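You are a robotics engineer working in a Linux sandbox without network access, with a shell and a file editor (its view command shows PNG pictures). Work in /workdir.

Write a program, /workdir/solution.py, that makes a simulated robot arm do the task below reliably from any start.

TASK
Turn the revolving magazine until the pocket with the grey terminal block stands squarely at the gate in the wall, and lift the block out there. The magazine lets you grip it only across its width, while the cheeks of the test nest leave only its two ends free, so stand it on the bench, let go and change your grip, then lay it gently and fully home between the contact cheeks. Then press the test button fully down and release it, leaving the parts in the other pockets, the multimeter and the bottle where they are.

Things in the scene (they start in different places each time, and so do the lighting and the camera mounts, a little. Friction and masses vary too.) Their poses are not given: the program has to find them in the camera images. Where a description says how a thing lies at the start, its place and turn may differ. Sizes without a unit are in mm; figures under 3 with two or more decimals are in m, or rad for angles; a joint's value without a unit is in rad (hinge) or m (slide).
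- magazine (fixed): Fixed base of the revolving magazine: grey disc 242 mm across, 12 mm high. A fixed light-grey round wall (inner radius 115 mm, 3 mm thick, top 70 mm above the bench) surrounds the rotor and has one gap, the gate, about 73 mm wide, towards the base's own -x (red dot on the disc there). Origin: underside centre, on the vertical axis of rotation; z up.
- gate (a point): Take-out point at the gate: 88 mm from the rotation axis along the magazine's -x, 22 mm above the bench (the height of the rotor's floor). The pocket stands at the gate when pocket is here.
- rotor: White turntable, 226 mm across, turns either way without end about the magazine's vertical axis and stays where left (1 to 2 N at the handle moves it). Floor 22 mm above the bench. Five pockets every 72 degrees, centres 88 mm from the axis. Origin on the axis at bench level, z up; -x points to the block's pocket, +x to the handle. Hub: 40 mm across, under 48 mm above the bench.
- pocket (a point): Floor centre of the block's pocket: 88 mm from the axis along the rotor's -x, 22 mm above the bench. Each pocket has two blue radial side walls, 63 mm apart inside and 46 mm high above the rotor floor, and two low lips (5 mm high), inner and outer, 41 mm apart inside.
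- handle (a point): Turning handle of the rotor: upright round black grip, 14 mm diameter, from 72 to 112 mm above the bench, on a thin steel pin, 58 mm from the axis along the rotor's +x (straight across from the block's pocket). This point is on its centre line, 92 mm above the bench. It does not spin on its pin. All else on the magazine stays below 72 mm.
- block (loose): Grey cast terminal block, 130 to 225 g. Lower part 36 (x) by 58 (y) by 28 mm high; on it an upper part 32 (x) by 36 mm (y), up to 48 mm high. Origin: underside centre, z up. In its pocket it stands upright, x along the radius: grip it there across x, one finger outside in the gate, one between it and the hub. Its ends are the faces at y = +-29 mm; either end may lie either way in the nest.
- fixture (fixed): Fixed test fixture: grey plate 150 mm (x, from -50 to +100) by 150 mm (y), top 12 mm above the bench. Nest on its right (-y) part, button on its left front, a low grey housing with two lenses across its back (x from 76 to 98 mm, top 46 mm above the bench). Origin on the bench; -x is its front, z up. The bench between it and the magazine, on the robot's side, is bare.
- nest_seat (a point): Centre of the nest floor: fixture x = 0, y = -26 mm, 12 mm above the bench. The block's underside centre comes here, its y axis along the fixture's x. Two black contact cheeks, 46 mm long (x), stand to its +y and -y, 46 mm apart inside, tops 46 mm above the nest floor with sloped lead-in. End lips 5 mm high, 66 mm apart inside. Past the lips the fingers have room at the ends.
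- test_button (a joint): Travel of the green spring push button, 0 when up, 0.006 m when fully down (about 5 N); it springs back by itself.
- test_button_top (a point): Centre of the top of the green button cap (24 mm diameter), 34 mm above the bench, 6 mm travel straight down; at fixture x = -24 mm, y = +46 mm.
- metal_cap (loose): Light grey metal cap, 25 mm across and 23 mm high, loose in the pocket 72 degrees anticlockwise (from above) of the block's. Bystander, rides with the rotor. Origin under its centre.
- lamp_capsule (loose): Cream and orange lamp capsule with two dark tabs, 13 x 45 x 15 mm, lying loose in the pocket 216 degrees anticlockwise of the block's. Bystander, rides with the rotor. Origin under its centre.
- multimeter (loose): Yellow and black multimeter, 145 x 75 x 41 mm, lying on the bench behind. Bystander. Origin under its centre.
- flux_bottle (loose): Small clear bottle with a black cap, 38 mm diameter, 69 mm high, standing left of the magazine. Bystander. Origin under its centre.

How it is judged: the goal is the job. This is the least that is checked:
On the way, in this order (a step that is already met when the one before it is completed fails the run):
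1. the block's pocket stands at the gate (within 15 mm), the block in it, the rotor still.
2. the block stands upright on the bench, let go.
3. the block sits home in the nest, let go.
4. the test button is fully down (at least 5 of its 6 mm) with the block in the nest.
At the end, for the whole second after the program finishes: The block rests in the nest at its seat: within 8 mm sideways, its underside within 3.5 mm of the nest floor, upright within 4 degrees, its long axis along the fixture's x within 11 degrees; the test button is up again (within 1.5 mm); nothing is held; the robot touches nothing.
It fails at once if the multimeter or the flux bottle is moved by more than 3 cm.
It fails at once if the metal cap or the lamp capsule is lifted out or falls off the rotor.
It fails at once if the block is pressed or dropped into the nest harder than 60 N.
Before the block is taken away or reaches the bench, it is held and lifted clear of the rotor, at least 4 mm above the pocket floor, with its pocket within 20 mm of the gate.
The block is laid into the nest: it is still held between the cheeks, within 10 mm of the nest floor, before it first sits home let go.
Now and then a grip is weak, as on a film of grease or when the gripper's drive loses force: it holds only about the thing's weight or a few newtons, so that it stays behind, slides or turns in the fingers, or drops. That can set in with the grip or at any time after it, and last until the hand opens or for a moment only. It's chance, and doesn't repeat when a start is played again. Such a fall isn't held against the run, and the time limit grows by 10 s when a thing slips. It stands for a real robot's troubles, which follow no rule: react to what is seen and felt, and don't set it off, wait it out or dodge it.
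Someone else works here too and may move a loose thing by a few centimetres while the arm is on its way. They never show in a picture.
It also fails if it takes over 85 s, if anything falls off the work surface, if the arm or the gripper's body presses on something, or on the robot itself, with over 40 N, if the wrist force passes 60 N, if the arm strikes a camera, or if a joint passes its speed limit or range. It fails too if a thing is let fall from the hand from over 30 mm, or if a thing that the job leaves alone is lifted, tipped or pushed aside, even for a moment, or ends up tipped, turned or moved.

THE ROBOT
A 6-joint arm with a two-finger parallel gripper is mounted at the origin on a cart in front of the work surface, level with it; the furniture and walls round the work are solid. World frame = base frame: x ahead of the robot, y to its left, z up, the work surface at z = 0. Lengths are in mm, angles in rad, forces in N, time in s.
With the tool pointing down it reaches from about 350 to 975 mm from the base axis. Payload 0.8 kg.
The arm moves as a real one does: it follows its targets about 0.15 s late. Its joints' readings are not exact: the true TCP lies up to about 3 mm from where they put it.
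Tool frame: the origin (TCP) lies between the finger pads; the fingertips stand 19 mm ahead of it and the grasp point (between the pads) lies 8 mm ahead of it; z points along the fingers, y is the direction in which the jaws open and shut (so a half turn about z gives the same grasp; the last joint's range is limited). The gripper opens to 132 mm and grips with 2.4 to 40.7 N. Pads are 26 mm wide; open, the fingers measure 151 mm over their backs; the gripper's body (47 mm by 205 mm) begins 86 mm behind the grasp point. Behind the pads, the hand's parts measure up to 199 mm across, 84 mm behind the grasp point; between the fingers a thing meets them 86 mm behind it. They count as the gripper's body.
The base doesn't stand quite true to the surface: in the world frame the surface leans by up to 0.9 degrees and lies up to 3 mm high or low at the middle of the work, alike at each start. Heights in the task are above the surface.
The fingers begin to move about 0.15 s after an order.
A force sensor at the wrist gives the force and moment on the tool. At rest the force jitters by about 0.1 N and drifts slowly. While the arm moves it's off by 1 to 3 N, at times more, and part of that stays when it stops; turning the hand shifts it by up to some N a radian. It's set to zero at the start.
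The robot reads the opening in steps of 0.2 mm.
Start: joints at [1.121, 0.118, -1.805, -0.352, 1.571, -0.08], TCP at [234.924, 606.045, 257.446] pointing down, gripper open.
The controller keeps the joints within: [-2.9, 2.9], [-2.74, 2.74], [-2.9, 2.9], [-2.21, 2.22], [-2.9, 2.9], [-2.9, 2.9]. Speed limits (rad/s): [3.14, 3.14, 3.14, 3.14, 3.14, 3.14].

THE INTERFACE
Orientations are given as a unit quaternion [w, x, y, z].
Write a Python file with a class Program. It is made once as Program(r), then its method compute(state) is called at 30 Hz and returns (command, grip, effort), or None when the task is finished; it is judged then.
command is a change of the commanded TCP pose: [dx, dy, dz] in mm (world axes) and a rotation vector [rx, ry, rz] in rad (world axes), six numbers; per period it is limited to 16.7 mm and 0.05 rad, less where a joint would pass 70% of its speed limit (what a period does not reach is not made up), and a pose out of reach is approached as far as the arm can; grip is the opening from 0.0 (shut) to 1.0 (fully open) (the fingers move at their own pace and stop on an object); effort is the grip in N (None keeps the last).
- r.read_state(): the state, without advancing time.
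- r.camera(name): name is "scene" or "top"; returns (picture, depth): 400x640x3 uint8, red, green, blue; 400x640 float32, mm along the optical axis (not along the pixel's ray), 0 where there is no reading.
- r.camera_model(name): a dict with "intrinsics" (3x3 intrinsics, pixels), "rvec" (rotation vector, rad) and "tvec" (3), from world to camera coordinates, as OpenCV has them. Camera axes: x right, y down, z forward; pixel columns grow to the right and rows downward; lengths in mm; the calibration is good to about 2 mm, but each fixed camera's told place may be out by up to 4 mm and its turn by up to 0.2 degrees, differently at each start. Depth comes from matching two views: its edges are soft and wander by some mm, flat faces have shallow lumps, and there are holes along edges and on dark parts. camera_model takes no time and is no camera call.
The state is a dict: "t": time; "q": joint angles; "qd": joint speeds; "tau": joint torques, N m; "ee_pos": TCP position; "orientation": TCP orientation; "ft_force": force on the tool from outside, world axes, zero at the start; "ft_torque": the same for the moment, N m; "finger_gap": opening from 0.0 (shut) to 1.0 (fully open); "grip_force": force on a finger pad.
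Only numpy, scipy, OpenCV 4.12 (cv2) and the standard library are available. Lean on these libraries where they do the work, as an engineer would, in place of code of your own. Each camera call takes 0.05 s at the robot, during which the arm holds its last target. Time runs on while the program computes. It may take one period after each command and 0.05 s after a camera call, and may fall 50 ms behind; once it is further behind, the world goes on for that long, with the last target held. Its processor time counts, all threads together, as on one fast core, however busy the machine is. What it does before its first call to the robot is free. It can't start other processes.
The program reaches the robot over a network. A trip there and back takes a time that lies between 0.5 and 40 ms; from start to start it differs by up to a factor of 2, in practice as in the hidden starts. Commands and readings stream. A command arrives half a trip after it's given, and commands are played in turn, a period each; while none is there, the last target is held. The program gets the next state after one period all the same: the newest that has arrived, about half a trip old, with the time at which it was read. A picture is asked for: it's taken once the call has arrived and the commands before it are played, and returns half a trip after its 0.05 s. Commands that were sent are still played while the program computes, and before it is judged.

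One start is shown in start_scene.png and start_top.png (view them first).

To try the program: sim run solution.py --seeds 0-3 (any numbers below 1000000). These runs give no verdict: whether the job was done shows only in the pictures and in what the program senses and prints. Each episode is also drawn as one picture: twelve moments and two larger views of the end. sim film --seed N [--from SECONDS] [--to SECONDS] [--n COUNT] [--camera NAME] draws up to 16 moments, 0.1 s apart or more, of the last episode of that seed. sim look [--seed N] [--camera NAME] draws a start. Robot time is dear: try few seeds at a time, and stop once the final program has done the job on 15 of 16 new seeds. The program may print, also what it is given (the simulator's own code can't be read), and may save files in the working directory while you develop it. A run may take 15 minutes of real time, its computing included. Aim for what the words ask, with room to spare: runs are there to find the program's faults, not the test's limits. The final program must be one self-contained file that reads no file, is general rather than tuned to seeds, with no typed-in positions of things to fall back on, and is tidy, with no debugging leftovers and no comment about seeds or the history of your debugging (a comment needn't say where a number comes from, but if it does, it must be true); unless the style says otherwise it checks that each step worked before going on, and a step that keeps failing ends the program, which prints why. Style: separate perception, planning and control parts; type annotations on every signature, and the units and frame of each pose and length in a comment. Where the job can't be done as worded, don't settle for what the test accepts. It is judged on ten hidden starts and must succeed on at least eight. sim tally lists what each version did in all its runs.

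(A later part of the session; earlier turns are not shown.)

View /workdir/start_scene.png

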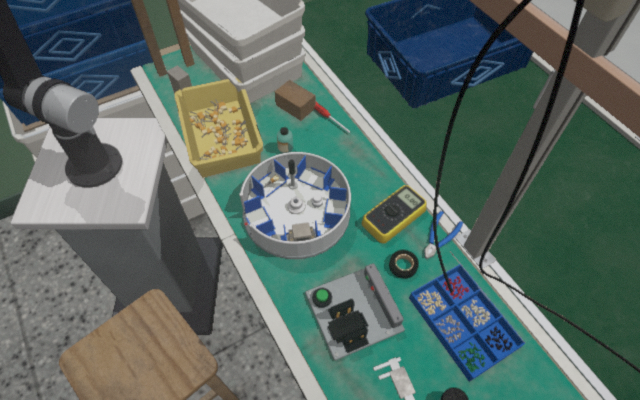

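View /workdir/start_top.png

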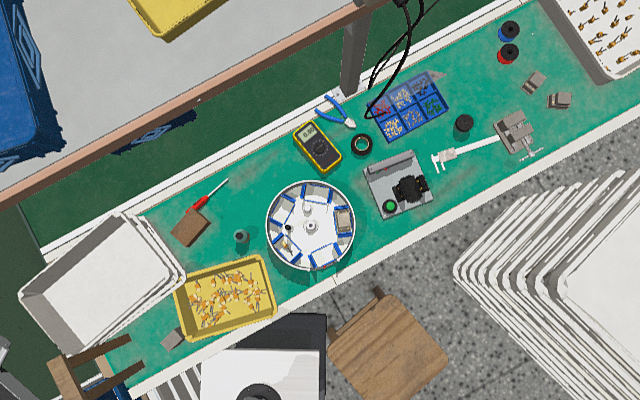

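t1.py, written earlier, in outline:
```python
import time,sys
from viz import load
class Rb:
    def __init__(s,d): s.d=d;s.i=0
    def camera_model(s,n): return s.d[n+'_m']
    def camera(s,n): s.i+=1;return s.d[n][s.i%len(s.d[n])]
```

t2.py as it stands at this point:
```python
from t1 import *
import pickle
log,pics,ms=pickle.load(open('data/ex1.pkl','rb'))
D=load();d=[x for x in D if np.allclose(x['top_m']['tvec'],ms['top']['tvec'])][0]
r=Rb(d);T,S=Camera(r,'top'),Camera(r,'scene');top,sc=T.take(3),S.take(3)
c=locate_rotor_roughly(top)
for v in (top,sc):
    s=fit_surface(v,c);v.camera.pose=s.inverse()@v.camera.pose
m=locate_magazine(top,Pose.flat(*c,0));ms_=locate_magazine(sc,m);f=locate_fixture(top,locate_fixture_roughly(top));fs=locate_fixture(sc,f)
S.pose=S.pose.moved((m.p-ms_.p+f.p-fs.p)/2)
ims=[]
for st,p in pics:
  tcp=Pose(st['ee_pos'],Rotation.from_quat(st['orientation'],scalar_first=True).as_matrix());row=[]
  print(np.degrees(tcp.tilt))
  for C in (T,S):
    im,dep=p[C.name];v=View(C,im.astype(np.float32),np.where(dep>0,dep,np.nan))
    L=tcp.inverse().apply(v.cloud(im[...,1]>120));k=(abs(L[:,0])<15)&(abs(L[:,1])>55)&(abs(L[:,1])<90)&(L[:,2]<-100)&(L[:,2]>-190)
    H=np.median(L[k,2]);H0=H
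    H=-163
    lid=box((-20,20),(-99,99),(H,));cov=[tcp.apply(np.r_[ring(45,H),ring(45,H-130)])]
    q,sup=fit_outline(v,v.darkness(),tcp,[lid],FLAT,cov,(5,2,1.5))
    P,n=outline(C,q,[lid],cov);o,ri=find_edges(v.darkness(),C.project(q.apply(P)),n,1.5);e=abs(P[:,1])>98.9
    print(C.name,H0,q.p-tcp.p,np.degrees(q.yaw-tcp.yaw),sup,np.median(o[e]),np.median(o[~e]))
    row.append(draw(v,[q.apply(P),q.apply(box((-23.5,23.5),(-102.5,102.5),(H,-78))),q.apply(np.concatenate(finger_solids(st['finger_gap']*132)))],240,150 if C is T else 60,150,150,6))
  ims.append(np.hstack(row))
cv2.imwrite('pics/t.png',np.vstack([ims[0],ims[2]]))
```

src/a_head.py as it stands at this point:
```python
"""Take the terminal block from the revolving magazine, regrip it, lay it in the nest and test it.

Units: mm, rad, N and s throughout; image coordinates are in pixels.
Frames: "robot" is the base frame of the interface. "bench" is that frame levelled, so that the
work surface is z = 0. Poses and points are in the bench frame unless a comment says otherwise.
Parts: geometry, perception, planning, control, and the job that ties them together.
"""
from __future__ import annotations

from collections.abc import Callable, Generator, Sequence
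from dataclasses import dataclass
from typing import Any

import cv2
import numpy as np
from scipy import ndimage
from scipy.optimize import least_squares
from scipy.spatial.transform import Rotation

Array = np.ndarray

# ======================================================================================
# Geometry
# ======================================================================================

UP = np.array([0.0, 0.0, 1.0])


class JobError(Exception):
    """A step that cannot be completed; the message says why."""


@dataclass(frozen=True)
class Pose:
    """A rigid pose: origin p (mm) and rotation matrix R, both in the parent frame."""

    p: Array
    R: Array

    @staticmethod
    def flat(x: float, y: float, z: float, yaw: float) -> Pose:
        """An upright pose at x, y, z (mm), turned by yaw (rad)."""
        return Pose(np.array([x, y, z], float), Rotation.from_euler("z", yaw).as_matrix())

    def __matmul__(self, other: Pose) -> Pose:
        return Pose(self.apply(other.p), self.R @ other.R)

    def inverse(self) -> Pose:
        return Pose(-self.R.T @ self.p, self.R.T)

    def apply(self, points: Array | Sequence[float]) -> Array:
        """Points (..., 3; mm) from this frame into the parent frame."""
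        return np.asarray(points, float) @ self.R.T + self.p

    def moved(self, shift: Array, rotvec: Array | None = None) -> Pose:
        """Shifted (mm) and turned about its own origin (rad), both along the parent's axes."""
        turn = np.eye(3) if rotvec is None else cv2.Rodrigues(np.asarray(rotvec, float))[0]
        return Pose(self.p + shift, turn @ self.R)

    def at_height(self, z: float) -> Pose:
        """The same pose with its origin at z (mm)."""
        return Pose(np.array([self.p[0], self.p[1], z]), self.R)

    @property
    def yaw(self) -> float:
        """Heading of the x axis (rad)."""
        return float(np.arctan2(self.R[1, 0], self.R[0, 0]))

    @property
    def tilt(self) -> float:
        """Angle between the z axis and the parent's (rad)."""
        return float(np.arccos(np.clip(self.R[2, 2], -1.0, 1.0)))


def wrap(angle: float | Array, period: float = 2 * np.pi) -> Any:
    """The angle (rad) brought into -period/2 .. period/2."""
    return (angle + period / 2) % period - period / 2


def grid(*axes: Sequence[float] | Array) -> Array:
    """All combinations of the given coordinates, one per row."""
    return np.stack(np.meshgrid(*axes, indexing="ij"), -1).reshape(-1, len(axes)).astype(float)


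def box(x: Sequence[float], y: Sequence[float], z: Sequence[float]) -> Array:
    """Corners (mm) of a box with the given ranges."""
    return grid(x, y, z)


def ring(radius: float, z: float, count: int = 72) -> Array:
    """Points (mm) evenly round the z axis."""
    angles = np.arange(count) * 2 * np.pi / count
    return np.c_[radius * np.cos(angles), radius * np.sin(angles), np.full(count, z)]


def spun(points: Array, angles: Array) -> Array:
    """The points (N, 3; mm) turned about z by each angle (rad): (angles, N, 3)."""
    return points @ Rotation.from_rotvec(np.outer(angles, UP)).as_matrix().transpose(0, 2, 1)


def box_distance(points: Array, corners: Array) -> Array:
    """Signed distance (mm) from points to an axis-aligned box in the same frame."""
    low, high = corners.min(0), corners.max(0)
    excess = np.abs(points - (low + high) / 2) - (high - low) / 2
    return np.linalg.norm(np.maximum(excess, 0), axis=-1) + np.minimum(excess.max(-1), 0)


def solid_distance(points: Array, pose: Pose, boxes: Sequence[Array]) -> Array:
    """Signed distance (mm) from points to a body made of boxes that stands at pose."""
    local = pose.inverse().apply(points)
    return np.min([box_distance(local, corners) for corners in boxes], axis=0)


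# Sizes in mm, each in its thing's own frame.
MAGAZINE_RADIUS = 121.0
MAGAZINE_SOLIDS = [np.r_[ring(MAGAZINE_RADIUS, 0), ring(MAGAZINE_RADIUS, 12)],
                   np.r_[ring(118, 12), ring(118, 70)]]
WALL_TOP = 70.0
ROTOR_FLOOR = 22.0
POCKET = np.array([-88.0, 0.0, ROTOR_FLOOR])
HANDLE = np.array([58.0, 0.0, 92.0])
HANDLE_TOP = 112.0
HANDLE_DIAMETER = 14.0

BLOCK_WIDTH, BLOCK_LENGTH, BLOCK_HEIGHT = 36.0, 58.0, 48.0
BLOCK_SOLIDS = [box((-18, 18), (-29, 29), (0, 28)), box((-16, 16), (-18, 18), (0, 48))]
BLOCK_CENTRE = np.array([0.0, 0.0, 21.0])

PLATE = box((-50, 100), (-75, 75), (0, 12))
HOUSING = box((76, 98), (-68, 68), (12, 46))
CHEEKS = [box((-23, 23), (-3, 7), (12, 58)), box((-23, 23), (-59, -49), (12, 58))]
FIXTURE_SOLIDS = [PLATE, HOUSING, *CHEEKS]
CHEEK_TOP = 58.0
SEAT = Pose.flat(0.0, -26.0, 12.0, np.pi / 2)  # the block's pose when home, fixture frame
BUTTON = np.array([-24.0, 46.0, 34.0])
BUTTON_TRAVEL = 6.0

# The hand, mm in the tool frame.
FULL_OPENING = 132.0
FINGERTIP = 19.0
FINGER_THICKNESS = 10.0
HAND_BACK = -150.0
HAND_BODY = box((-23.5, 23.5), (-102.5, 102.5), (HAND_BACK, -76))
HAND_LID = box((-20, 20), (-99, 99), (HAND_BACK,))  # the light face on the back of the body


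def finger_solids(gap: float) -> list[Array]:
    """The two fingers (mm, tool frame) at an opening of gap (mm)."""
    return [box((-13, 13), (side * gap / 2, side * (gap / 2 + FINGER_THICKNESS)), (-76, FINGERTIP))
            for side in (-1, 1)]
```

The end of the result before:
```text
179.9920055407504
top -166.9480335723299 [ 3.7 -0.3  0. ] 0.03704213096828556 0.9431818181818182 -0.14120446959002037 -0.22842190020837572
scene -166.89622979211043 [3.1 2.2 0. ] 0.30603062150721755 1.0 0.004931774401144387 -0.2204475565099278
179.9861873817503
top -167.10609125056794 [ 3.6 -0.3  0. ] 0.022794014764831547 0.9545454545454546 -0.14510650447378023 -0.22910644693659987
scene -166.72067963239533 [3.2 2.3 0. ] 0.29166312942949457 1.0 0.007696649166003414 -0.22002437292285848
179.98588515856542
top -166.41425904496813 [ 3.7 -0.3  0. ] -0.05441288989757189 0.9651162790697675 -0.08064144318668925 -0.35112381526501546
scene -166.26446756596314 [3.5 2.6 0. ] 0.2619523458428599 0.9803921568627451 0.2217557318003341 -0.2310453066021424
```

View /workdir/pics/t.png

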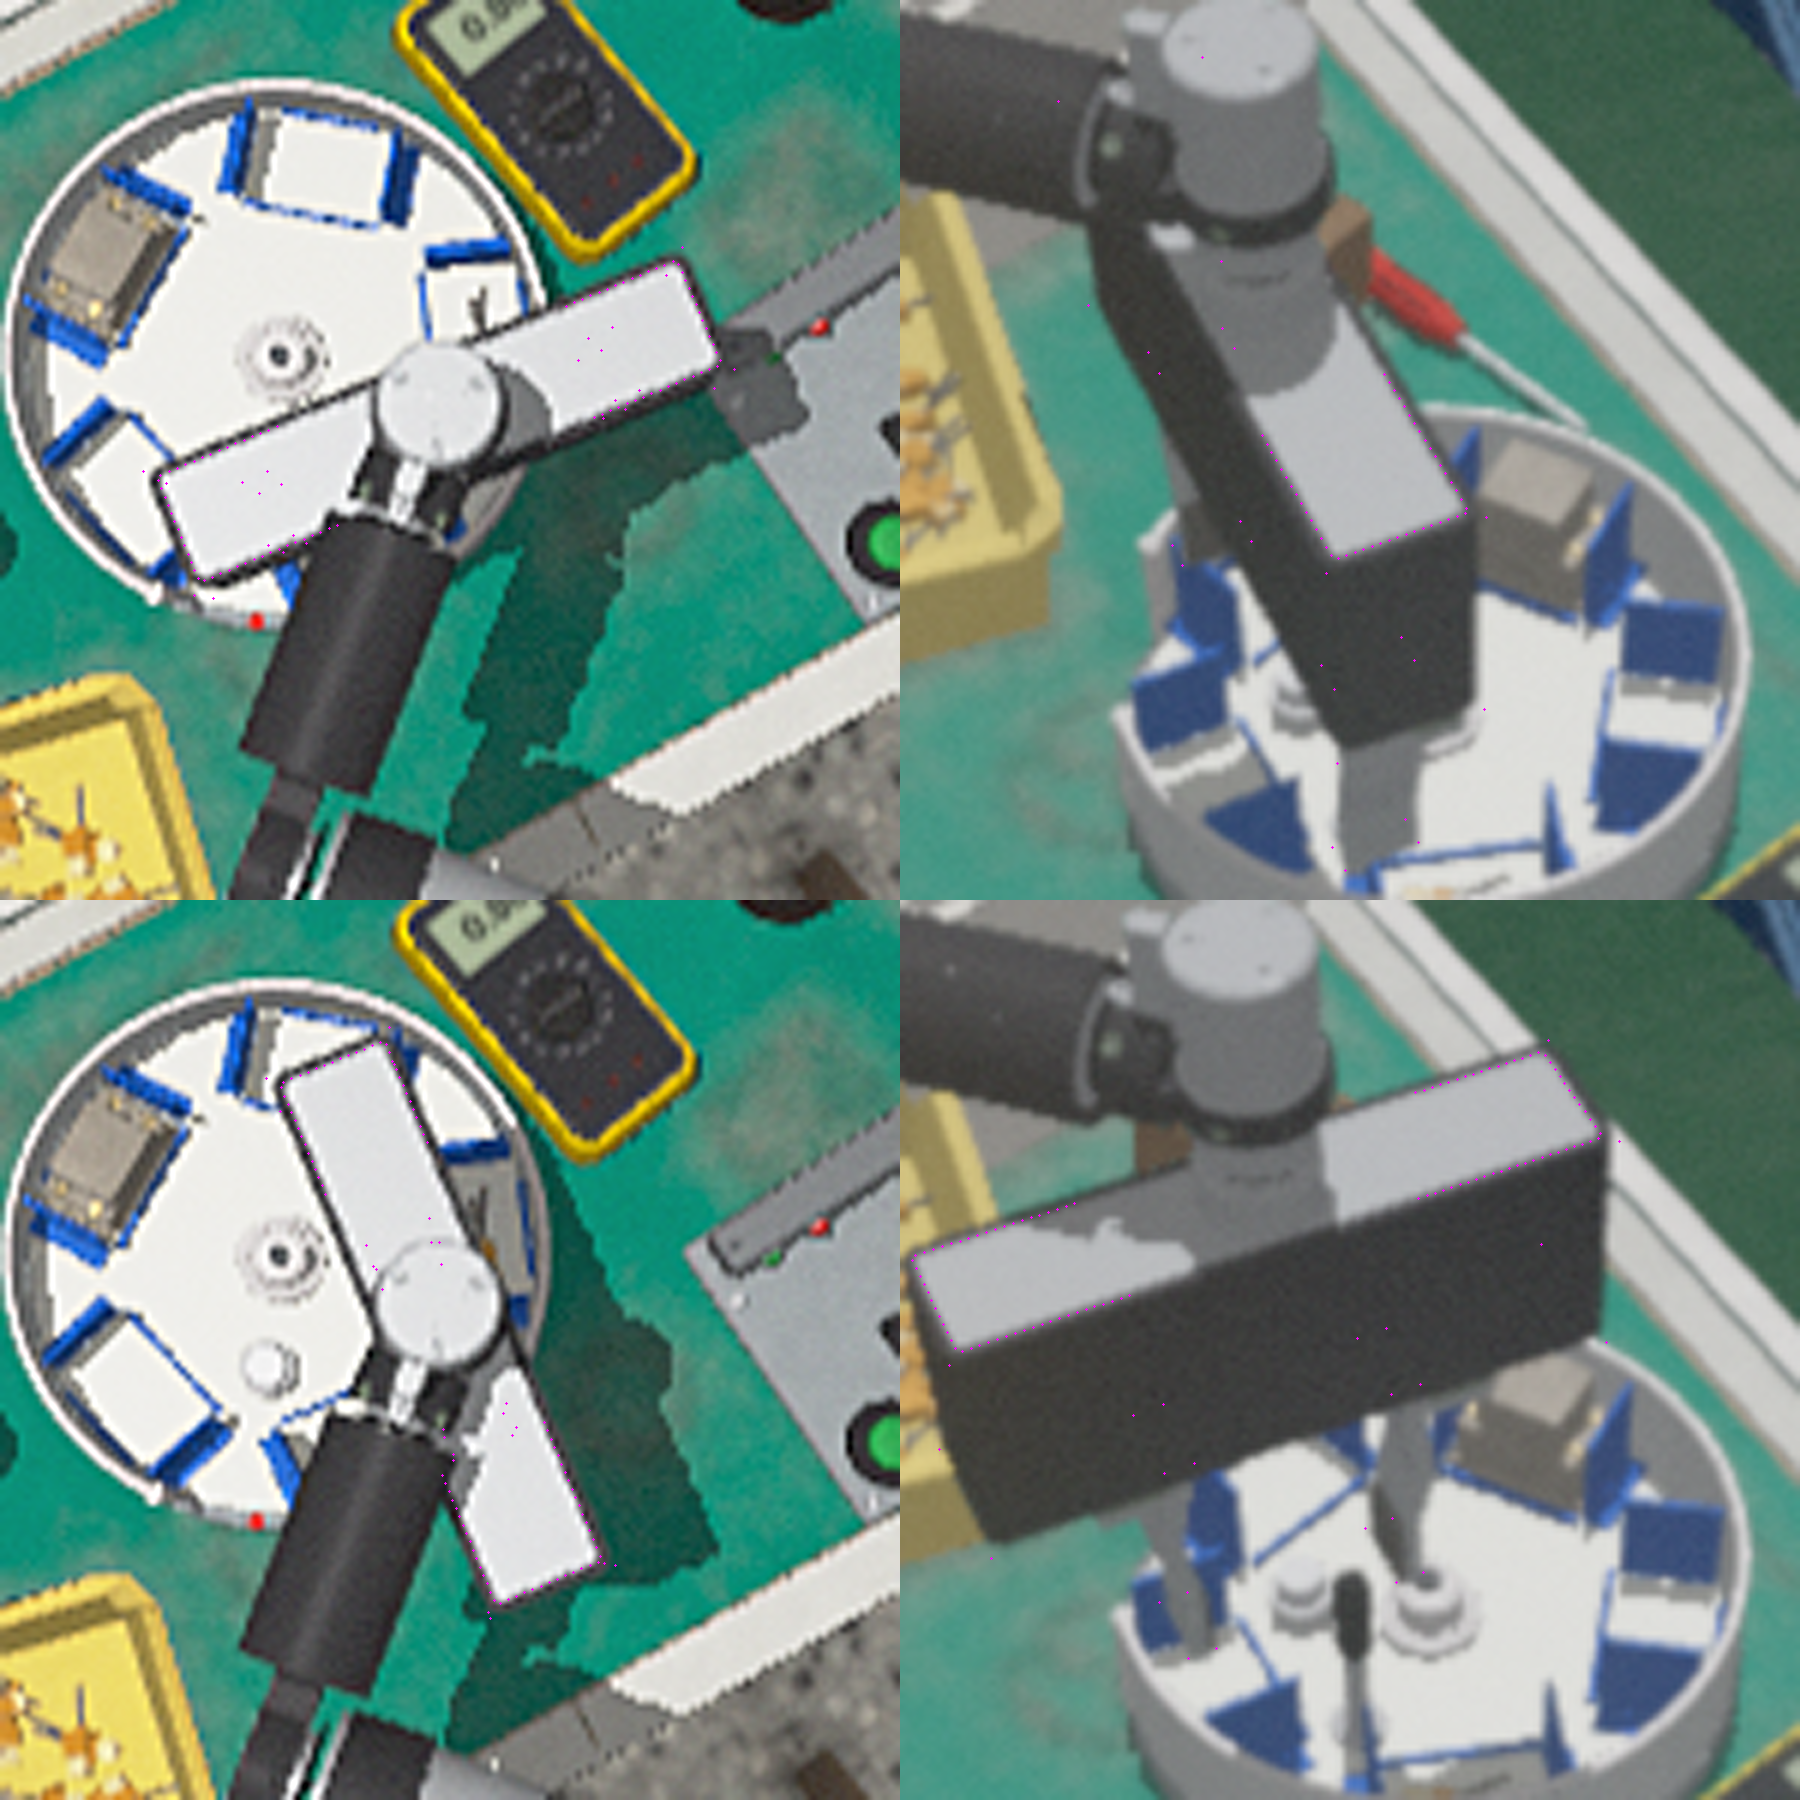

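```bash
cd /workdir; sed -i 's/^HAND_BACK = .*/HAND_BACK = -166.0/; s/box((-20, 20), (-99, 99)/box((-19.5, 19.5), (-99, 99)/' src/a_head.py
cat > src/c_scene.py <<'E'

def locate_hand(views: Sequence[View], tool: Pose) -> Array:
    """How far (mm) the hand truly is from the tool pose, by triangulating the light face on its back."""
    wrist = tool.apply(np.r_[ring(45, HAND_BACK, 16), ring(45, HAND_BACK - 130, 16)])
    matrix, vector = np.zeros((3, 3)), np.zeros(3)
    for view in views:
        seen, support = fit_outline(view, view.darkness(), tool, [HAND_LID], FLAT[:2], [wrist], (5, 2, 1.5))
        if support < 0.45:
            raise JobError(f"the {view.camera.name} camera does not find the hand")
        centre = seen.apply([0, 0, HAND_BACK])
        ray = (centre - view.camera.pose.p) / np.linalg.norm(centre - view.camera.pose.p)
        across = (np.eye(3) - np.outer(ray, ray)) * (4.0 if view.camera.name == "top" else 1.0)
        matrix, vector = matrix + across, vector + across @ centre
    return np.linalg.solve(matrix, vector) - tool.apply([0, 0, HAND_BACK])


class Scene:
    """The two cameras and what they have measured. Made while the arm is clear of the work."""

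    def __init__(self, robot: Any) -> None:
        self.top, self.side = Camera(robot, "top"), Camera(robot, "scene")
        top, side = self.top.take(3), self.side.take(3)
        self.first_views = {self.top: top, self.side: side}
        middle = locate_rotor_roughly(top)
        surfaces = [fit_surface(view, middle) for view in (top, side)]
        for view, surface in zip((top, side), surfaces):
            view.camera.pose = surface.inverse() @ view.camera.pose
        self.bench = Pose(np.mean([surface.p for surface in surfaces], 0),  # in the robot frame
                          Rotation.from_matrix([surface.R for surface in surfaces]).mean().as_matrix())

        axis = locate_magazine(top, Pose.flat(*middle, 0.0)).p
        self.magazine = locate_magazine(top, Pose.flat(*axis, wrap(locate_gate(top, axis))))
        self.magazine = Pose.flat(*self.magazine.p, wrap(locate_gate(top, self.magazine.p)))
        self.rotor = Pose.flat(*self.magazine.p, locate_rotor(top, self.magazine.p))
        self.fixture = locate_fixture(top, locate_fixture_roughly(top))
        self.seat = self.fixture @ SEAT

        # The side camera is brought to agree with the top one on the two fixed things.
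        mismatch = [self.magazine.p - locate_magazine(side, self.magazine).p,
                    self.fixture.p - locate_fixture(side, self.fixture).p]
        self.side.pose = self.side.pose.moved(np.average(mismatch, 0, weights=(1, 2)))

    def hand_error(self, tool: Pose) -> Array:
        """The true place of the hand less the place (mm) that its readings give."""
        return locate_hand([self.top.take(1), self.side.take(1)], tool)

    def update_rotor(self, expected: float) -> None:
        """Measure the rotor's yaw, which is within half a pocket's pitch of expected (rad)."""
        yaw = rotor_yaw(self.side.take(1), self.magazine.p, expected, np.radians(30))
        self.rotor = Pose.flat(*self.magazine.p, yaw)

    def gate_error(self) -> float:
        """The turn (rad) that would bring the block's pocket to the gate."""
        return float(wrap(self.magazine.yaw - self.rotor.yaw))

    def new_points(self, view: View, around: Array, radius: float, hand: Hand) -> Array:
        """Points (mm) within radius (mm) of a spot that were not there at first and are not the hand."""
        closer = ~(view.depth > self.first_views[view.camera].depth - 7)
        points = view.cloud(closer & view.region(around * [1, 1, 0] + np.r_[ring(radius, 0, 12), ring(radius, 130, 12)]))
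        keep = (np.linalg.norm((points - around)[:, :2], axis=1) < radius) & (points[:, 2] > 5) & (points[:, 2] < 130)
        keep &= solid_distance(points, hand.tool, hand.solids()) > 7
        keep &= np.linalg.norm((points - self.magazine.p)[:, :2], axis=1) > MAGAZINE_RADIUS
        return points[keep]

    def block_on_bench(self, expected: Pose, hand: Hand) -> Pose | None:
        """The upright block, within some centimetres of where it is expected, or None."""
        view = self.side.take(3)
        points = self.new_points(view, expected.p, 100.0, hand)
        top_face = points[np.abs(points[:, 2] - BLOCK_HEIGHT) < 4]
        if len(top_face) < 60:
            return None
        points = points[::2]
        depth = lambda pose: solid_distance(points, pose, BLOCK_SOLIDS) / 3.0
        guesses = [adjust(Pose.flat(*np.median(top_face, 0)[:2], 0, expected.yaw + turn), FLAT, depth) for turn in (0, -1, 1)]
        pose = min(guesses, key=lambda guess: np.log1p(depth(guess) ** 2).sum())
        covers = hand.covers() + [self.fixture.apply(solid) for solid in FIXTURE_SOLIDS]
        pose, support = fit_outline(view, view.greenness(), pose, BLOCK_SOLIDS, FLAT, covers, (2.5, 1.5), lambda p: 0.3 * depth(p))
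        print("bench", support, len(points), np.mean(np.abs(depth(pose)) < 1.3), pose.p - expected.p, pose.yaw - expected.yaw)
        return pose if support > 0.4 else None


@dataclass(frozen=True)
class Hand:
    """Where the hand is: its tool pose and its opening (mm)."""

    tool: Pose
    gap: float

    def solids(self) -> list[Array]:
        """Body and fingers (mm, tool frame)."""
        return [HAND_BODY, *finger_solids(self.gap)]

    def covers(self) -> list[Array]:
        """Body and fingers (mm, bench frame)."""
        return [self.tool.apply(solid) for solid in self.solids()]

E
cat > src/d_plan.py <<'E'

# ======================================================================================
# Planning
# ======================================================================================

POINTING_DOWN = Pose(np.zeros(3), np.diag([1.0, -1.0, -1.0]))
WRIST_RANGE = 2.7  # rad either way that the last joint is allowed
ARM_SIDE_OFFSET = 52.0  # mm by which the TCP lies left of the plane of the first joint
LONGEST_STROKE = 2.2  # rad of rotor turn that always fit into the wrist's range
CLEAR_HEIGHT = HANDLE_TOP + FINGERTIP + 12  # mm, TCP height that passes over all of the work
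EXIT_RADIUS = 162.0  # mm from the magazine's axis at which block and fingers are past its wall
WIDTH_OPENING, END_OPENING = 62.0, 88.0  # mm, openings with which the block is approached

# Tool poses in the block's frame. The fingertips stay well above the lips of pocket and nest.
WIDTH_GRIP = Pose.flat(0, 0, 12 + FINGERTIP, np.pi / 2) @ POINTING_DOWN
END_GRIP = Pose.flat(0, 0, 11 + FINGERTIP, 0.0) @ POINTING_DOWN
HALF_TURN = Pose.flat(0, 0, 0, np.pi)


def tool_down(point: Array, yaw: float) -> Pose:
    """The tool pointing down with its TCP at point (mm) and its x axis at yaw (rad)."""
    return Pose.flat(*point, yaw) @ POINTING_DOWN


def wrist_angle(tool: Pose) -> float:
    """The last joint's angle (rad) for a tool that points about downward."""
    heading = np.arctan2(tool.p[1], tool.p[0]) - np.arcsin(ARM_SIDE_OFFSET / np.hypot(*tool.p[:2]))
    return float(wrap(heading - tool.yaw))


def pick_wrist(path: Sequence[Pose], now: Pose) -> list[Pose]:
    """The tool path or its half-turned twin: the one within the wrist's range that starts nearer."""
    def cost(option: list[Pose]) -> float:
        angles = np.unwrap([wrist_angle(tool) for tool in option])
        return abs(angles[0] - wrist_angle(now)) + 100 * max(np.abs(angles).max() - WRIST_RANGE, 0)

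    return min([list(path), [tool @ HALF_TURN for tool in path]], key=cost)


def crank_path(rotor: Pose, turn: float) -> list[Pose]:
    """Tool poses that carry the handle through turn (rad), the jaws opening along its way."""
    yaws = rotor.yaw + np.linspace(0, turn, 2 + int(abs(turn) / 0.04))
    return [tool_down(Pose.flat(*rotor.p, yaw).apply(HANDLE + 10 * UP), yaw) for yaw in yaws]


class BenchMap:
    """Distances (mm) to the things on the bench and to the edge of its mat, from the first top view."""

    CELL = 2.0

    def __init__(self, scene: Scene) -> None:
        view = scene.first_views[scene.top]
        self.points = level_map(view, (scene.magazine.p + scene.fixture.p) / 2, 640.0, self.CELL, 0.0)
        raised = ndimage.median_filter(np.nan_to_num(view.heights(self.points)), 3) > 10
        mat = ndimage.binary_closing(view.sample(view.greenness(), self.points) > 10, iterations=3)
        local = scene.fixture.inverse().apply(self.points)
        known = np.minimum(box_distance(local, PLATE),
                           np.linalg.norm(self.points - scene.magazine.p, axis=-1) - MAGAZINE_RADIUS)
        self.to_things = np.minimum(ndimage.distance_transform_edt(~(raised & (known > 12))) * self.CELL, known)
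        self.to_edge = ndimage.distance_transform_edt(mat | (known < 12)) * self.CELL

    def read(self, field: Array, points: Array) -> Array:
        """One of the distance fields (mm) under the points (..., 3; mm)."""
        return sample_pixels(field, ((points - self.points[0, 0]) / self.CELL)[..., 1::-1])


def finger_footprint(grip: Pose, opening: float) -> Array:
    """Outer corners (mm, block frame) of the fingers at an opening (mm), with their thicker shanks."""
    return grip.apply(grid((-13, 0, 13), (-opening / 2 - 16, opening / 2 + 16), [0]))


def choose_stand(scene: Scene, bench: BenchMap) -> Pose:
    """A pose for the block between magazine and fixture with room for it and for both grips."""
    towards = scene.magazine.inverse().apply(scene.fixture.apply(BUTTON))
    bearings = np.linspace(0.0, np.arctan2(-towards[1], -towards[0]), 24) + scene.magazine.yaw
    spots = scene.magazine.p + spun(grid(-np.arange(EXIT_RADIUS, 250, 5), [0], [0]), bearings).reshape(-1, 3)
    yaws = scene.magazine.yaw + np.radians(np.arange(-20, 111, 10))
    footprint = np.r_[BLOCK_SOLIDS[0][::2], finger_footprint(WIDTH_GRIP, WIDTH_OPENING), finger_footprint(END_GRIP, END_OPENING)]
    room = bench.read(bench.to_things, spots[:, None, None] + spun(footprint, yaws)).min(2)
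    edge = bench.read(bench.to_edge, spots)[:, None]
    distance = np.linalg.norm(spots - scene.seat.p, axis=1)[:, None]
    score = np.minimum(room, 30) + np.minimum(edge - 20, 30) + 2 * np.minimum(np.minimum(room, edge - 20), 12)
    score -= 0.03 * distance + 4 * np.abs(wrap(yaws - scene.seat.yaw, np.pi))
    spot, yaw = np.unravel_index(score.argmax(), score.shape)
    print("stand", spots[spot], np.degrees(yaws[yaw]), room[spot, yaw], edge[spot])
    if room[spot, yaw] < 2 or edge[spot, 0] < 15:
        raise JobError("there is no room on the bench to stand the block")
    return Pose.flat(*spots[spot], yaws[yaw])


def path_round_magazine(magazine: Pose, start: Pose, end: Pose) -> list[Pose]:
    """Block poses from start to end that keep their distance from the magazine's axis."""
    (x0, y0, _), (x1, y1, _) = start.p - magazine.p, end.p - magazine.p
    first = np.array([np.hypot(x0, y0), np.arctan2(y0, x0), start.p[2], start.yaw])
    last = np.array([np.hypot(x1, y1), np.arctan2(y1, x1), end.p[2], end.yaw])
    last[1::2] = first[1::2] + wrap(last[1::2] - first[1::2])
    return [Pose.flat(magazine.p[0] + radius * np.cos(bearing), magazine.p[1] + radius * np.sin(bearing), z, yaw)
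            for radius, bearing, z, yaw in np.linspace(first, last, 20)]

E
cat > src/e_ctl.py <<'E'

# ======================================================================================
# Control
# ======================================================================================

Steps = Generator[Array, None, Any]  # yields one command (mm, rad; robot frame) per period

PERIOD = 1 / 30
FAST, CAREFUL, CREEP = 380.0, 90.0, 12.0  # mm/s
TURN_RATE = 1.35  # rad/s
GRIP_EFFORT = 32.0  # N


class Slipped(Exception):
    """The block is not, or no longer, where the hand took it."""


class Arm:
    """Motion and grip primitives in the bench frame; each is a generator of commands."""

    def __init__(self, state: dict[str, Any], bench: Pose) -> None:
        self.state = state
        self.bench = bench  # in the robot frame, as the joint readings give it
        self.target = Pose(START_TCP, START_TURN)  # the commanded TCP pose, robot frame
        self.opening = FULL_OPENING  # commanded, mm
        self.effort = GRIP_EFFORT  # N
        self.held_gap: float | None = None  # mm, while a thing is held

    @property
    def tool(self) -> Pose:
        """The measured tool pose."""
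        turn = Rotation.from_quat(np.roll(self.state["orientation"], -1)).as_matrix()
        return self.bench.inverse() @ Pose(np.asarray(self.state["ee_pos"], float), turn)

    @property
    def goal(self) -> Pose:
        """The commanded tool pose."""
        return self.bench.inverse() @ self.target

    @property
    def gap(self) -> float:
        """The measured opening (mm)."""
        return self.state["finger_gap"] * FULL_OPENING

    @property
    def hand(self) -> Hand:
        return Hand(self.tool, self.gap)

    @property
    def force(self) -> Array:
        """The wrist force (N), with the sensor's offset in it."""
        return np.asarray(self.state["ft_force"], float)

    def correct(self, error: Array) -> None:
        """Take in that the hand is truly error (mm) away from where its readings put it."""
        self.bench = self.bench.moved(-self.bench.R @ error)

    def step(self, goal: Pose) -> Steps:
        """Command a tool pose for one period, and watch the grip."""
        target = self.bench @ goal
        command = np.r_[target.p - self.target.p, Rotation.from_matrix(target.R @ self.target.R.T).as_rotvec()]
        self.target = self.target.moved(command[:3], command[3:])
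        yield command
        if self.held_gap is not None and abs(self.gap - self.held_gap) > 2.5:
            raise Slipped(f"the opening went from {self.held_gap:.1f} to {self.gap:.1f} mm")

    def wait(self, seconds: float) -> Steps:
        """Hold still; returns the mean wrist force (N) meanwhile."""
        forces = []
        for _ in range(max(1, round(seconds / PERIOD))):
            yield from self.step(self.goal)
            forces.append(self.force)
        return np.mean(forces, 0)

    def settle(self, tolerance: float = 0.8) -> Steps:
        """Wait until the arm has come to rest within tolerance (mm) of its goal."""
        for _ in range(24):
            if np.linalg.norm(self.tool.p - self.goal.p) < tolerance and np.abs(self.state["qd"]).max() < 0.02:
                return
            yield from self.step(self.goal)

    def follow(self, path: Sequence[Pose], speed: float = FAST, rate: float = TURN_RATE) -> Steps:
        """Move smoothly through tool poses, at no more than speed (mm/s) and rate (rad/s)."""
        poses = [self.goal, *path]
        shifts = np.diff([pose.p for pose in poses], axis=0)
        turns = np.array([Rotation.from_matrix(b.R @ a.R.T).as_rotvec() for a, b in zip(poses, path)])
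        spans = np.maximum(np.linalg.norm(shifts, axis=1) / speed, np.linalg.norm(turns, axis=1) / rate) + 1e-6
        times = np.r_[0, np.cumsum(spans)]
        ramp = np.hanning(18 if speed > 200 else 12)[1:-1]
        progress = np.cumsum(np.convolve(np.ones(int(times[-1] / PERIOD) + 1), ramp))
        for place in np.interp(progress / progress[-1] * times[-1], times, np.arange(len(poses))):
            i = min(int(place), len(path) - 1)
            yield from self.step(poses[i].moved((place - i) * shifts[i], (place - i) * turns[i]))

    def move(self, goal: Pose, speed: float = FAST) -> Steps:
        """Move straight to a tool pose, turning the way that the wrist's range allows."""
        start = self.goal
        if abs(wrist_angle(goal) - wrist_angle(start)) > 2.0:
            middle = tool_down((start.p + goal.p) / 2, 0.0)
            middle = tool_down(middle.p, wrist_angle(middle) - (wrist_angle(start) + wrist_angle(goal)) / 2)
            yield from self.follow([middle, goal], speed)
        else:
            yield from self.follow([goal], speed)

    def rise(self, z: float, speed: float = FAST) -> Steps:
        """Go straight up to a TCP height z (mm), unless already above it."""
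        if self.goal.p[2] < z:
            yield from self.follow([self.goal.at_height(z)], speed)

    def press_down(self, lowest: float, limit: float, speed: float = CREEP) -> Steps:
        """Sink until the hand is pushed up by limit (N) or the TCP is at lowest (mm).

        Returns the TCP height (mm) at the touch, or None if there was none.
        """
        rest = yield from self.wait(0.1)
        waited = 0
        while waited < 9:
            z = max(self.goal.p[2] - speed * PERIOD, lowest)
            waited += z == lowest
            yield from self.step(self.goal.at_height(z))
            if self.force[2] - rest[2] > limit:
                touch = self.tool.p[2]
                yield from self.step(self.goal.at_height(touch))
                return touch
        return None

    def set_opening(self, opening: float) -> Steps:
        """Move the fingers to an opening (mm) and wait until they are there or have stopped."""
        self.held_gap, self.opening = None, opening
        gaps = []
        for _ in range(45):
            yield from self.step(self.goal)
            gaps.append(self.gap)
            if abs(gaps[-1] - opening) < 0.8 or (len(gaps) > 10 and np.ptp(gaps[-4:]) < 0.3):
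                return

    def grip(self, width: float) -> Steps:
        """Close on a thing of the given width (mm); raises Slipped if something else is felt."""
        yield from self.set_opening(0.0)
        if abs(self.gap - width) > 2.5:
            raise Slipped(f"the fingers closed to {self.gap:.1f} mm, not {width:.0f} mm")
        self.held_gap = self.gap


START_TCP = np.array([234.924, 606.045, 257.446])  # mm, robot frame
START_TURN = tool_down(np.zeros(3), 1.201).R
E
cat > src/f_job.py <<'E'


# ======================================================================================
# The job
# ======================================================================================

class Program:
    def __init__(self, r: Any) -> None:
        self.robot = r
        self.scene = Scene(r)
        self.map = BenchMap(self.scene)
        self.stand = choose_stand(self.scene, self.map)
        self.arm = Arm(r.read_state(), self.scene.bench)
        self.steps = self.run()

    def compute(self, state):
        self.arm.state = state
        try:
            command = next(self.steps)
        except StopIteration:
            return None
        except (JobError, Slipped) as error:
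            print(f"Stopped at {state['t']:.1f} s: {error}")
            return None
        return command, self.arm.opening / FULL_OPENING, self.arm.effort

    def note(self, *a):
        print('%.1f' % self.arm.state['t'], *a)

    def calibrate(self):
        yield from self.arm.settle()
        e = self.scene.hand_error(self.arm.tool)
        self.note('hand', e)
        self.arm.correct(e)

    def run(self):
        arm, scene = self.arm, self.scene
        arm.opening = 50.0
        high = arm.goal.p[2] + 15
        via = tool_down(np.array([440, 170, high]), 0.3)
        above = tool_down(scene.magazine.apply([-70, -30, CLEAR_HEIGHT + 10]), -1.0)
        yield from arm.follow([via, above])
        yield from self.calibrate()
        turn = scene.gate_error()
        self.note('turn', np.degrees(turn))
        path = pick_wrist(crank_path(scene.rotor, np.clip(turn, -LONGEST_STROKE, LONGEST_STROKE)), arm.goal)
        yield from arm.move(path[0].at_height(CLEAR_HEIGHT))
        yield from arm.settle(2)
        yield from arm.move(path[0], CAREFUL)
        yield from arm.set_opening(HANDLE_DIAMETER + 1.2)
        yield from arm.follow(path, 60, 1.0)
        yield from arm.settle()
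        scene.update_rotor(scene.rotor.yaw + np.clip(turn, -LONGEST_STROKE, LONGEST_STROKE))
        self.note('err', np.degrees(scene.gate_error()))
        yield from arm.set_opening(40)
        yield from arm.rise(CLEAR_HEIGHT)
        arm.opening = WIDTH_OPENING
        block = scene.rotor @ Pose.flat(*POCKET, 0)
        tool = pick_wrist([block @ WIDTH_GRIP, self.stand @ WIDTH_GRIP], arm.goal)[0]
        yield from arm.move(tool.at_height(CLEAR_HEIGHT))
        yield from arm.settle(2)
        scene.update_rotor(scene.rotor.yaw)
        self.note('err', np.degrees(scene.gate_error()))
        yield from arm.move(tool, CAREFUL)
        yield from arm.settle()
        yield from arm.grip(BLOCK_WIDTH)
        self.note('grip', arm.gap)
        grip = block.inverse() @ tool
        lifted = block.moved(15 * UP)
        out = lifted @ Pose.flat(-EXIT_RADIUS - POCKET[0], 0, 0, 0)
        yield from arm.move(lifted @ grip, CAREFUL)
        yield from arm.settle(1.5)
        yield from arm.move(out @ grip, CAREFUL)
        yield from arm.follow([b @ grip for b in path_round_magazine(scene.magazine, out, self.stand.at_height(12))], 180)
        yield from arm.move(self.stand.at_height(5) @ grip, CAREFUL)
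        yield from arm.settle()
        scene.side.take(3)
        z = yield from arm.press_down(grip.p[2] - 5, 4.0)
        self.note('touch', z - grip.p[2])
        yield from arm.set_opening(WIDTH_OPENING)
        yield from arm.rise(BLOCK_HEIGHT + 45 + FINGERTIP)
        arm.opening = END_OPENING
        tool = pick_wrist([self.stand @ END_GRIP, scene.seat @ END_GRIP], arm.goal)[0]
        yield from arm.move(tool.at_height(arm.goal.p[2]))
        yield from self.calibrate()
        block = scene.block_on_bench(self.stand, arm.hand)
        tool = pick_wrist([block @ END_GRIP], arm.goal)[0]
        yield from arm.move(tool.at_height(BLOCK_HEIGHT + 10 + FINGERTIP))
        yield from arm.move(tool, CAREFUL)
        yield from arm.settle()
        yield from arm.grip(BLOCK_LENGTH)
        self.note('grip', arm.gap)
        grip = block.inverse() @ tool
        yield from arm.move(block.at_height(CHEEK_TOP + 10) @ grip, 180)
        yield from arm.settle()
        scene.side.take(3)
        tool = pick_wrist([scene.seat @ END_GRIP], arm.goal)[0]
        yield from arm.move(tool.at_height(arm.goal.p[2]), 180)
        yield from arm.settle()
        scene.side.take(3)
        yield from arm.move(tool.moved(10 * UP), 50)
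        yield from arm.settle()
        z = yield from arm.press_down(tool.p[2] - 4, 4.0)
        self.note('touch', z - tool.p[2])
        scene.side.take(3)
        yield from arm.set_opening(78)
        yield from arm.rise(CHEEK_TOP + 20 + FINGERTIP)
        arm.opening = 0
        button = tool_down(scene.fixture.apply(BUTTON + FINGERTIP * UP), tool.yaw)
        yield from arm.move(button.at_height(arm.goal.p[2]))
        yield from arm.settle()
        scene.side.take(3); scene.top.take(3)
        yield from arm.move(button.moved(5 * UP), CAREFUL)
        yield from arm.settle()
        z = yield from arm.press_down(button.p[2] - 12, 10.0)
        self.note('button', z - button.p[2])
        yield from arm.wait(0.3)
        yield from arm.rise(CLEAR_HEIGHT)
        yield from arm.settle()
        scene.side.take(3); scene.top.take(3)
E
cat > src/z_dev.py <<'E'

import pickle, traceback
np.set_printoptions(precision=2, suppress=True, linewidth=200)
_P = Program
class _R:
    def __init__(s, r): s.r = r; s.pics = []; s.st = None
    def camera(s, n):
        o = s.r.camera(n); s.pics.append((n, o[0], o[1], s.st)); return o
    def __getattr__(s, k): return getattr(s.r, k)
class Program(_P):
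    def __init__(s, r):
        s.rr = _R(r); s.log = []
        s.tag = '%.3f' % abs(r.camera_model('top')['tvec'][0]); print('TAG', s.tag)
        super().__init__(s.rr)
    def compute(s, st):
        s.rr.st = st
        try: o = super().compute(st)
        except Exception: traceback.print_exc(); print(traceback.format_exc()); o = None
        a = s.arm
        s.log.append((st, a.tool.p, a.goal.p, a.opening, (a.bench.p, a.bench.R)))
        if o is None or np.linalg.norm(st['ft_force']) > 40 and not hasattr(s, 'sv'):
            s.sv = 1
            pickle.dump((s.log, s.rr.pics, {n: s.rr.camera_model(n) for n in ('top', 'scene')}), open('data/r%s.pkl' % s.tag, 'wb'))
        return o
E
cat > mk.sh <<'E'
cat src/[a-f]_*.py > solution.py; cat solution.py src/z_dev.py > dev.py
E
sh mk.sh; cat > t3.py <<'E'
from t1 import *
exec(open('solution.py').read())
ims=[]
for d in load():
    t=time.process_time();s=Scene(Rb(d));b=BenchMap(s);st=choose_stand(s,b);print(time.process_time()-t)
    ex=s.magazine@Pose.flat(-EXIT_RADIUS,0,0,0)
    P=st.apply(np.r_[BLOCK_SOLIDS[0][::2], finger_footprint(WIDTH_GRIP, WIDTH_OPENING), finger_footprint(END_GRIP, END_OPENING)]*[1,1,0])
    im=draw(s.first_views[s.top],[],260,170,160,160,3)
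    for u in (s.top.project(np.r_[P,[q.p for q in path_round_magazine(s.magazine,ex,st)]])-[260,170]+.5)*3: cv2.circle(im,tuple(u.astype(int)),2,(255,0,255),-1)
    ims.append(im)
cv2.imwrite('pics/t.png',np.vstack([np.hstack(ims[:4]),np.hstack(ims[4:8])]))
E
python3 t3.py
```

View /workdir/pics/t.png

```text
stand [ 435.9 -273.2    0. ] 84.48505875452781 7.725926136136665 [31.5]
0.5350019749999999
stand [ 423.3 -205.4    0. ] 110.6836078772633 35.506450935828795 [52.6]
0.4785256959999997
stand [ 432.7 -214.7    0. ] 94.99511901915658 30.447470556145117 [53.7]
0.45067087299999997
stand [ 430.8 -220.9    0. ] 87.79307637823344 27.22900230849508 [47.7]
0.475975021
stand [ 512.2 -226.3    0. ] 104.19817252463386 30.986842099622837 [118.8]
0.4759159799999999
stand [ 520.8 -375.6    0. ] 117.33608892969973 0.0 [51.7]
Traceback (most recent call last):
  File "/workdir/t3.py", line 5, in <module>
    t=time.process_time();s=Scene(Rb(d));b=BenchMap(s);st=choose_stand(s,b);print(time.process_time()-t)
                                                          ~~~~~~~~~~~~^^^^^
  File "<string>", line 614, in choose_stand
JobError: there is no room on the bench to stand the block
```

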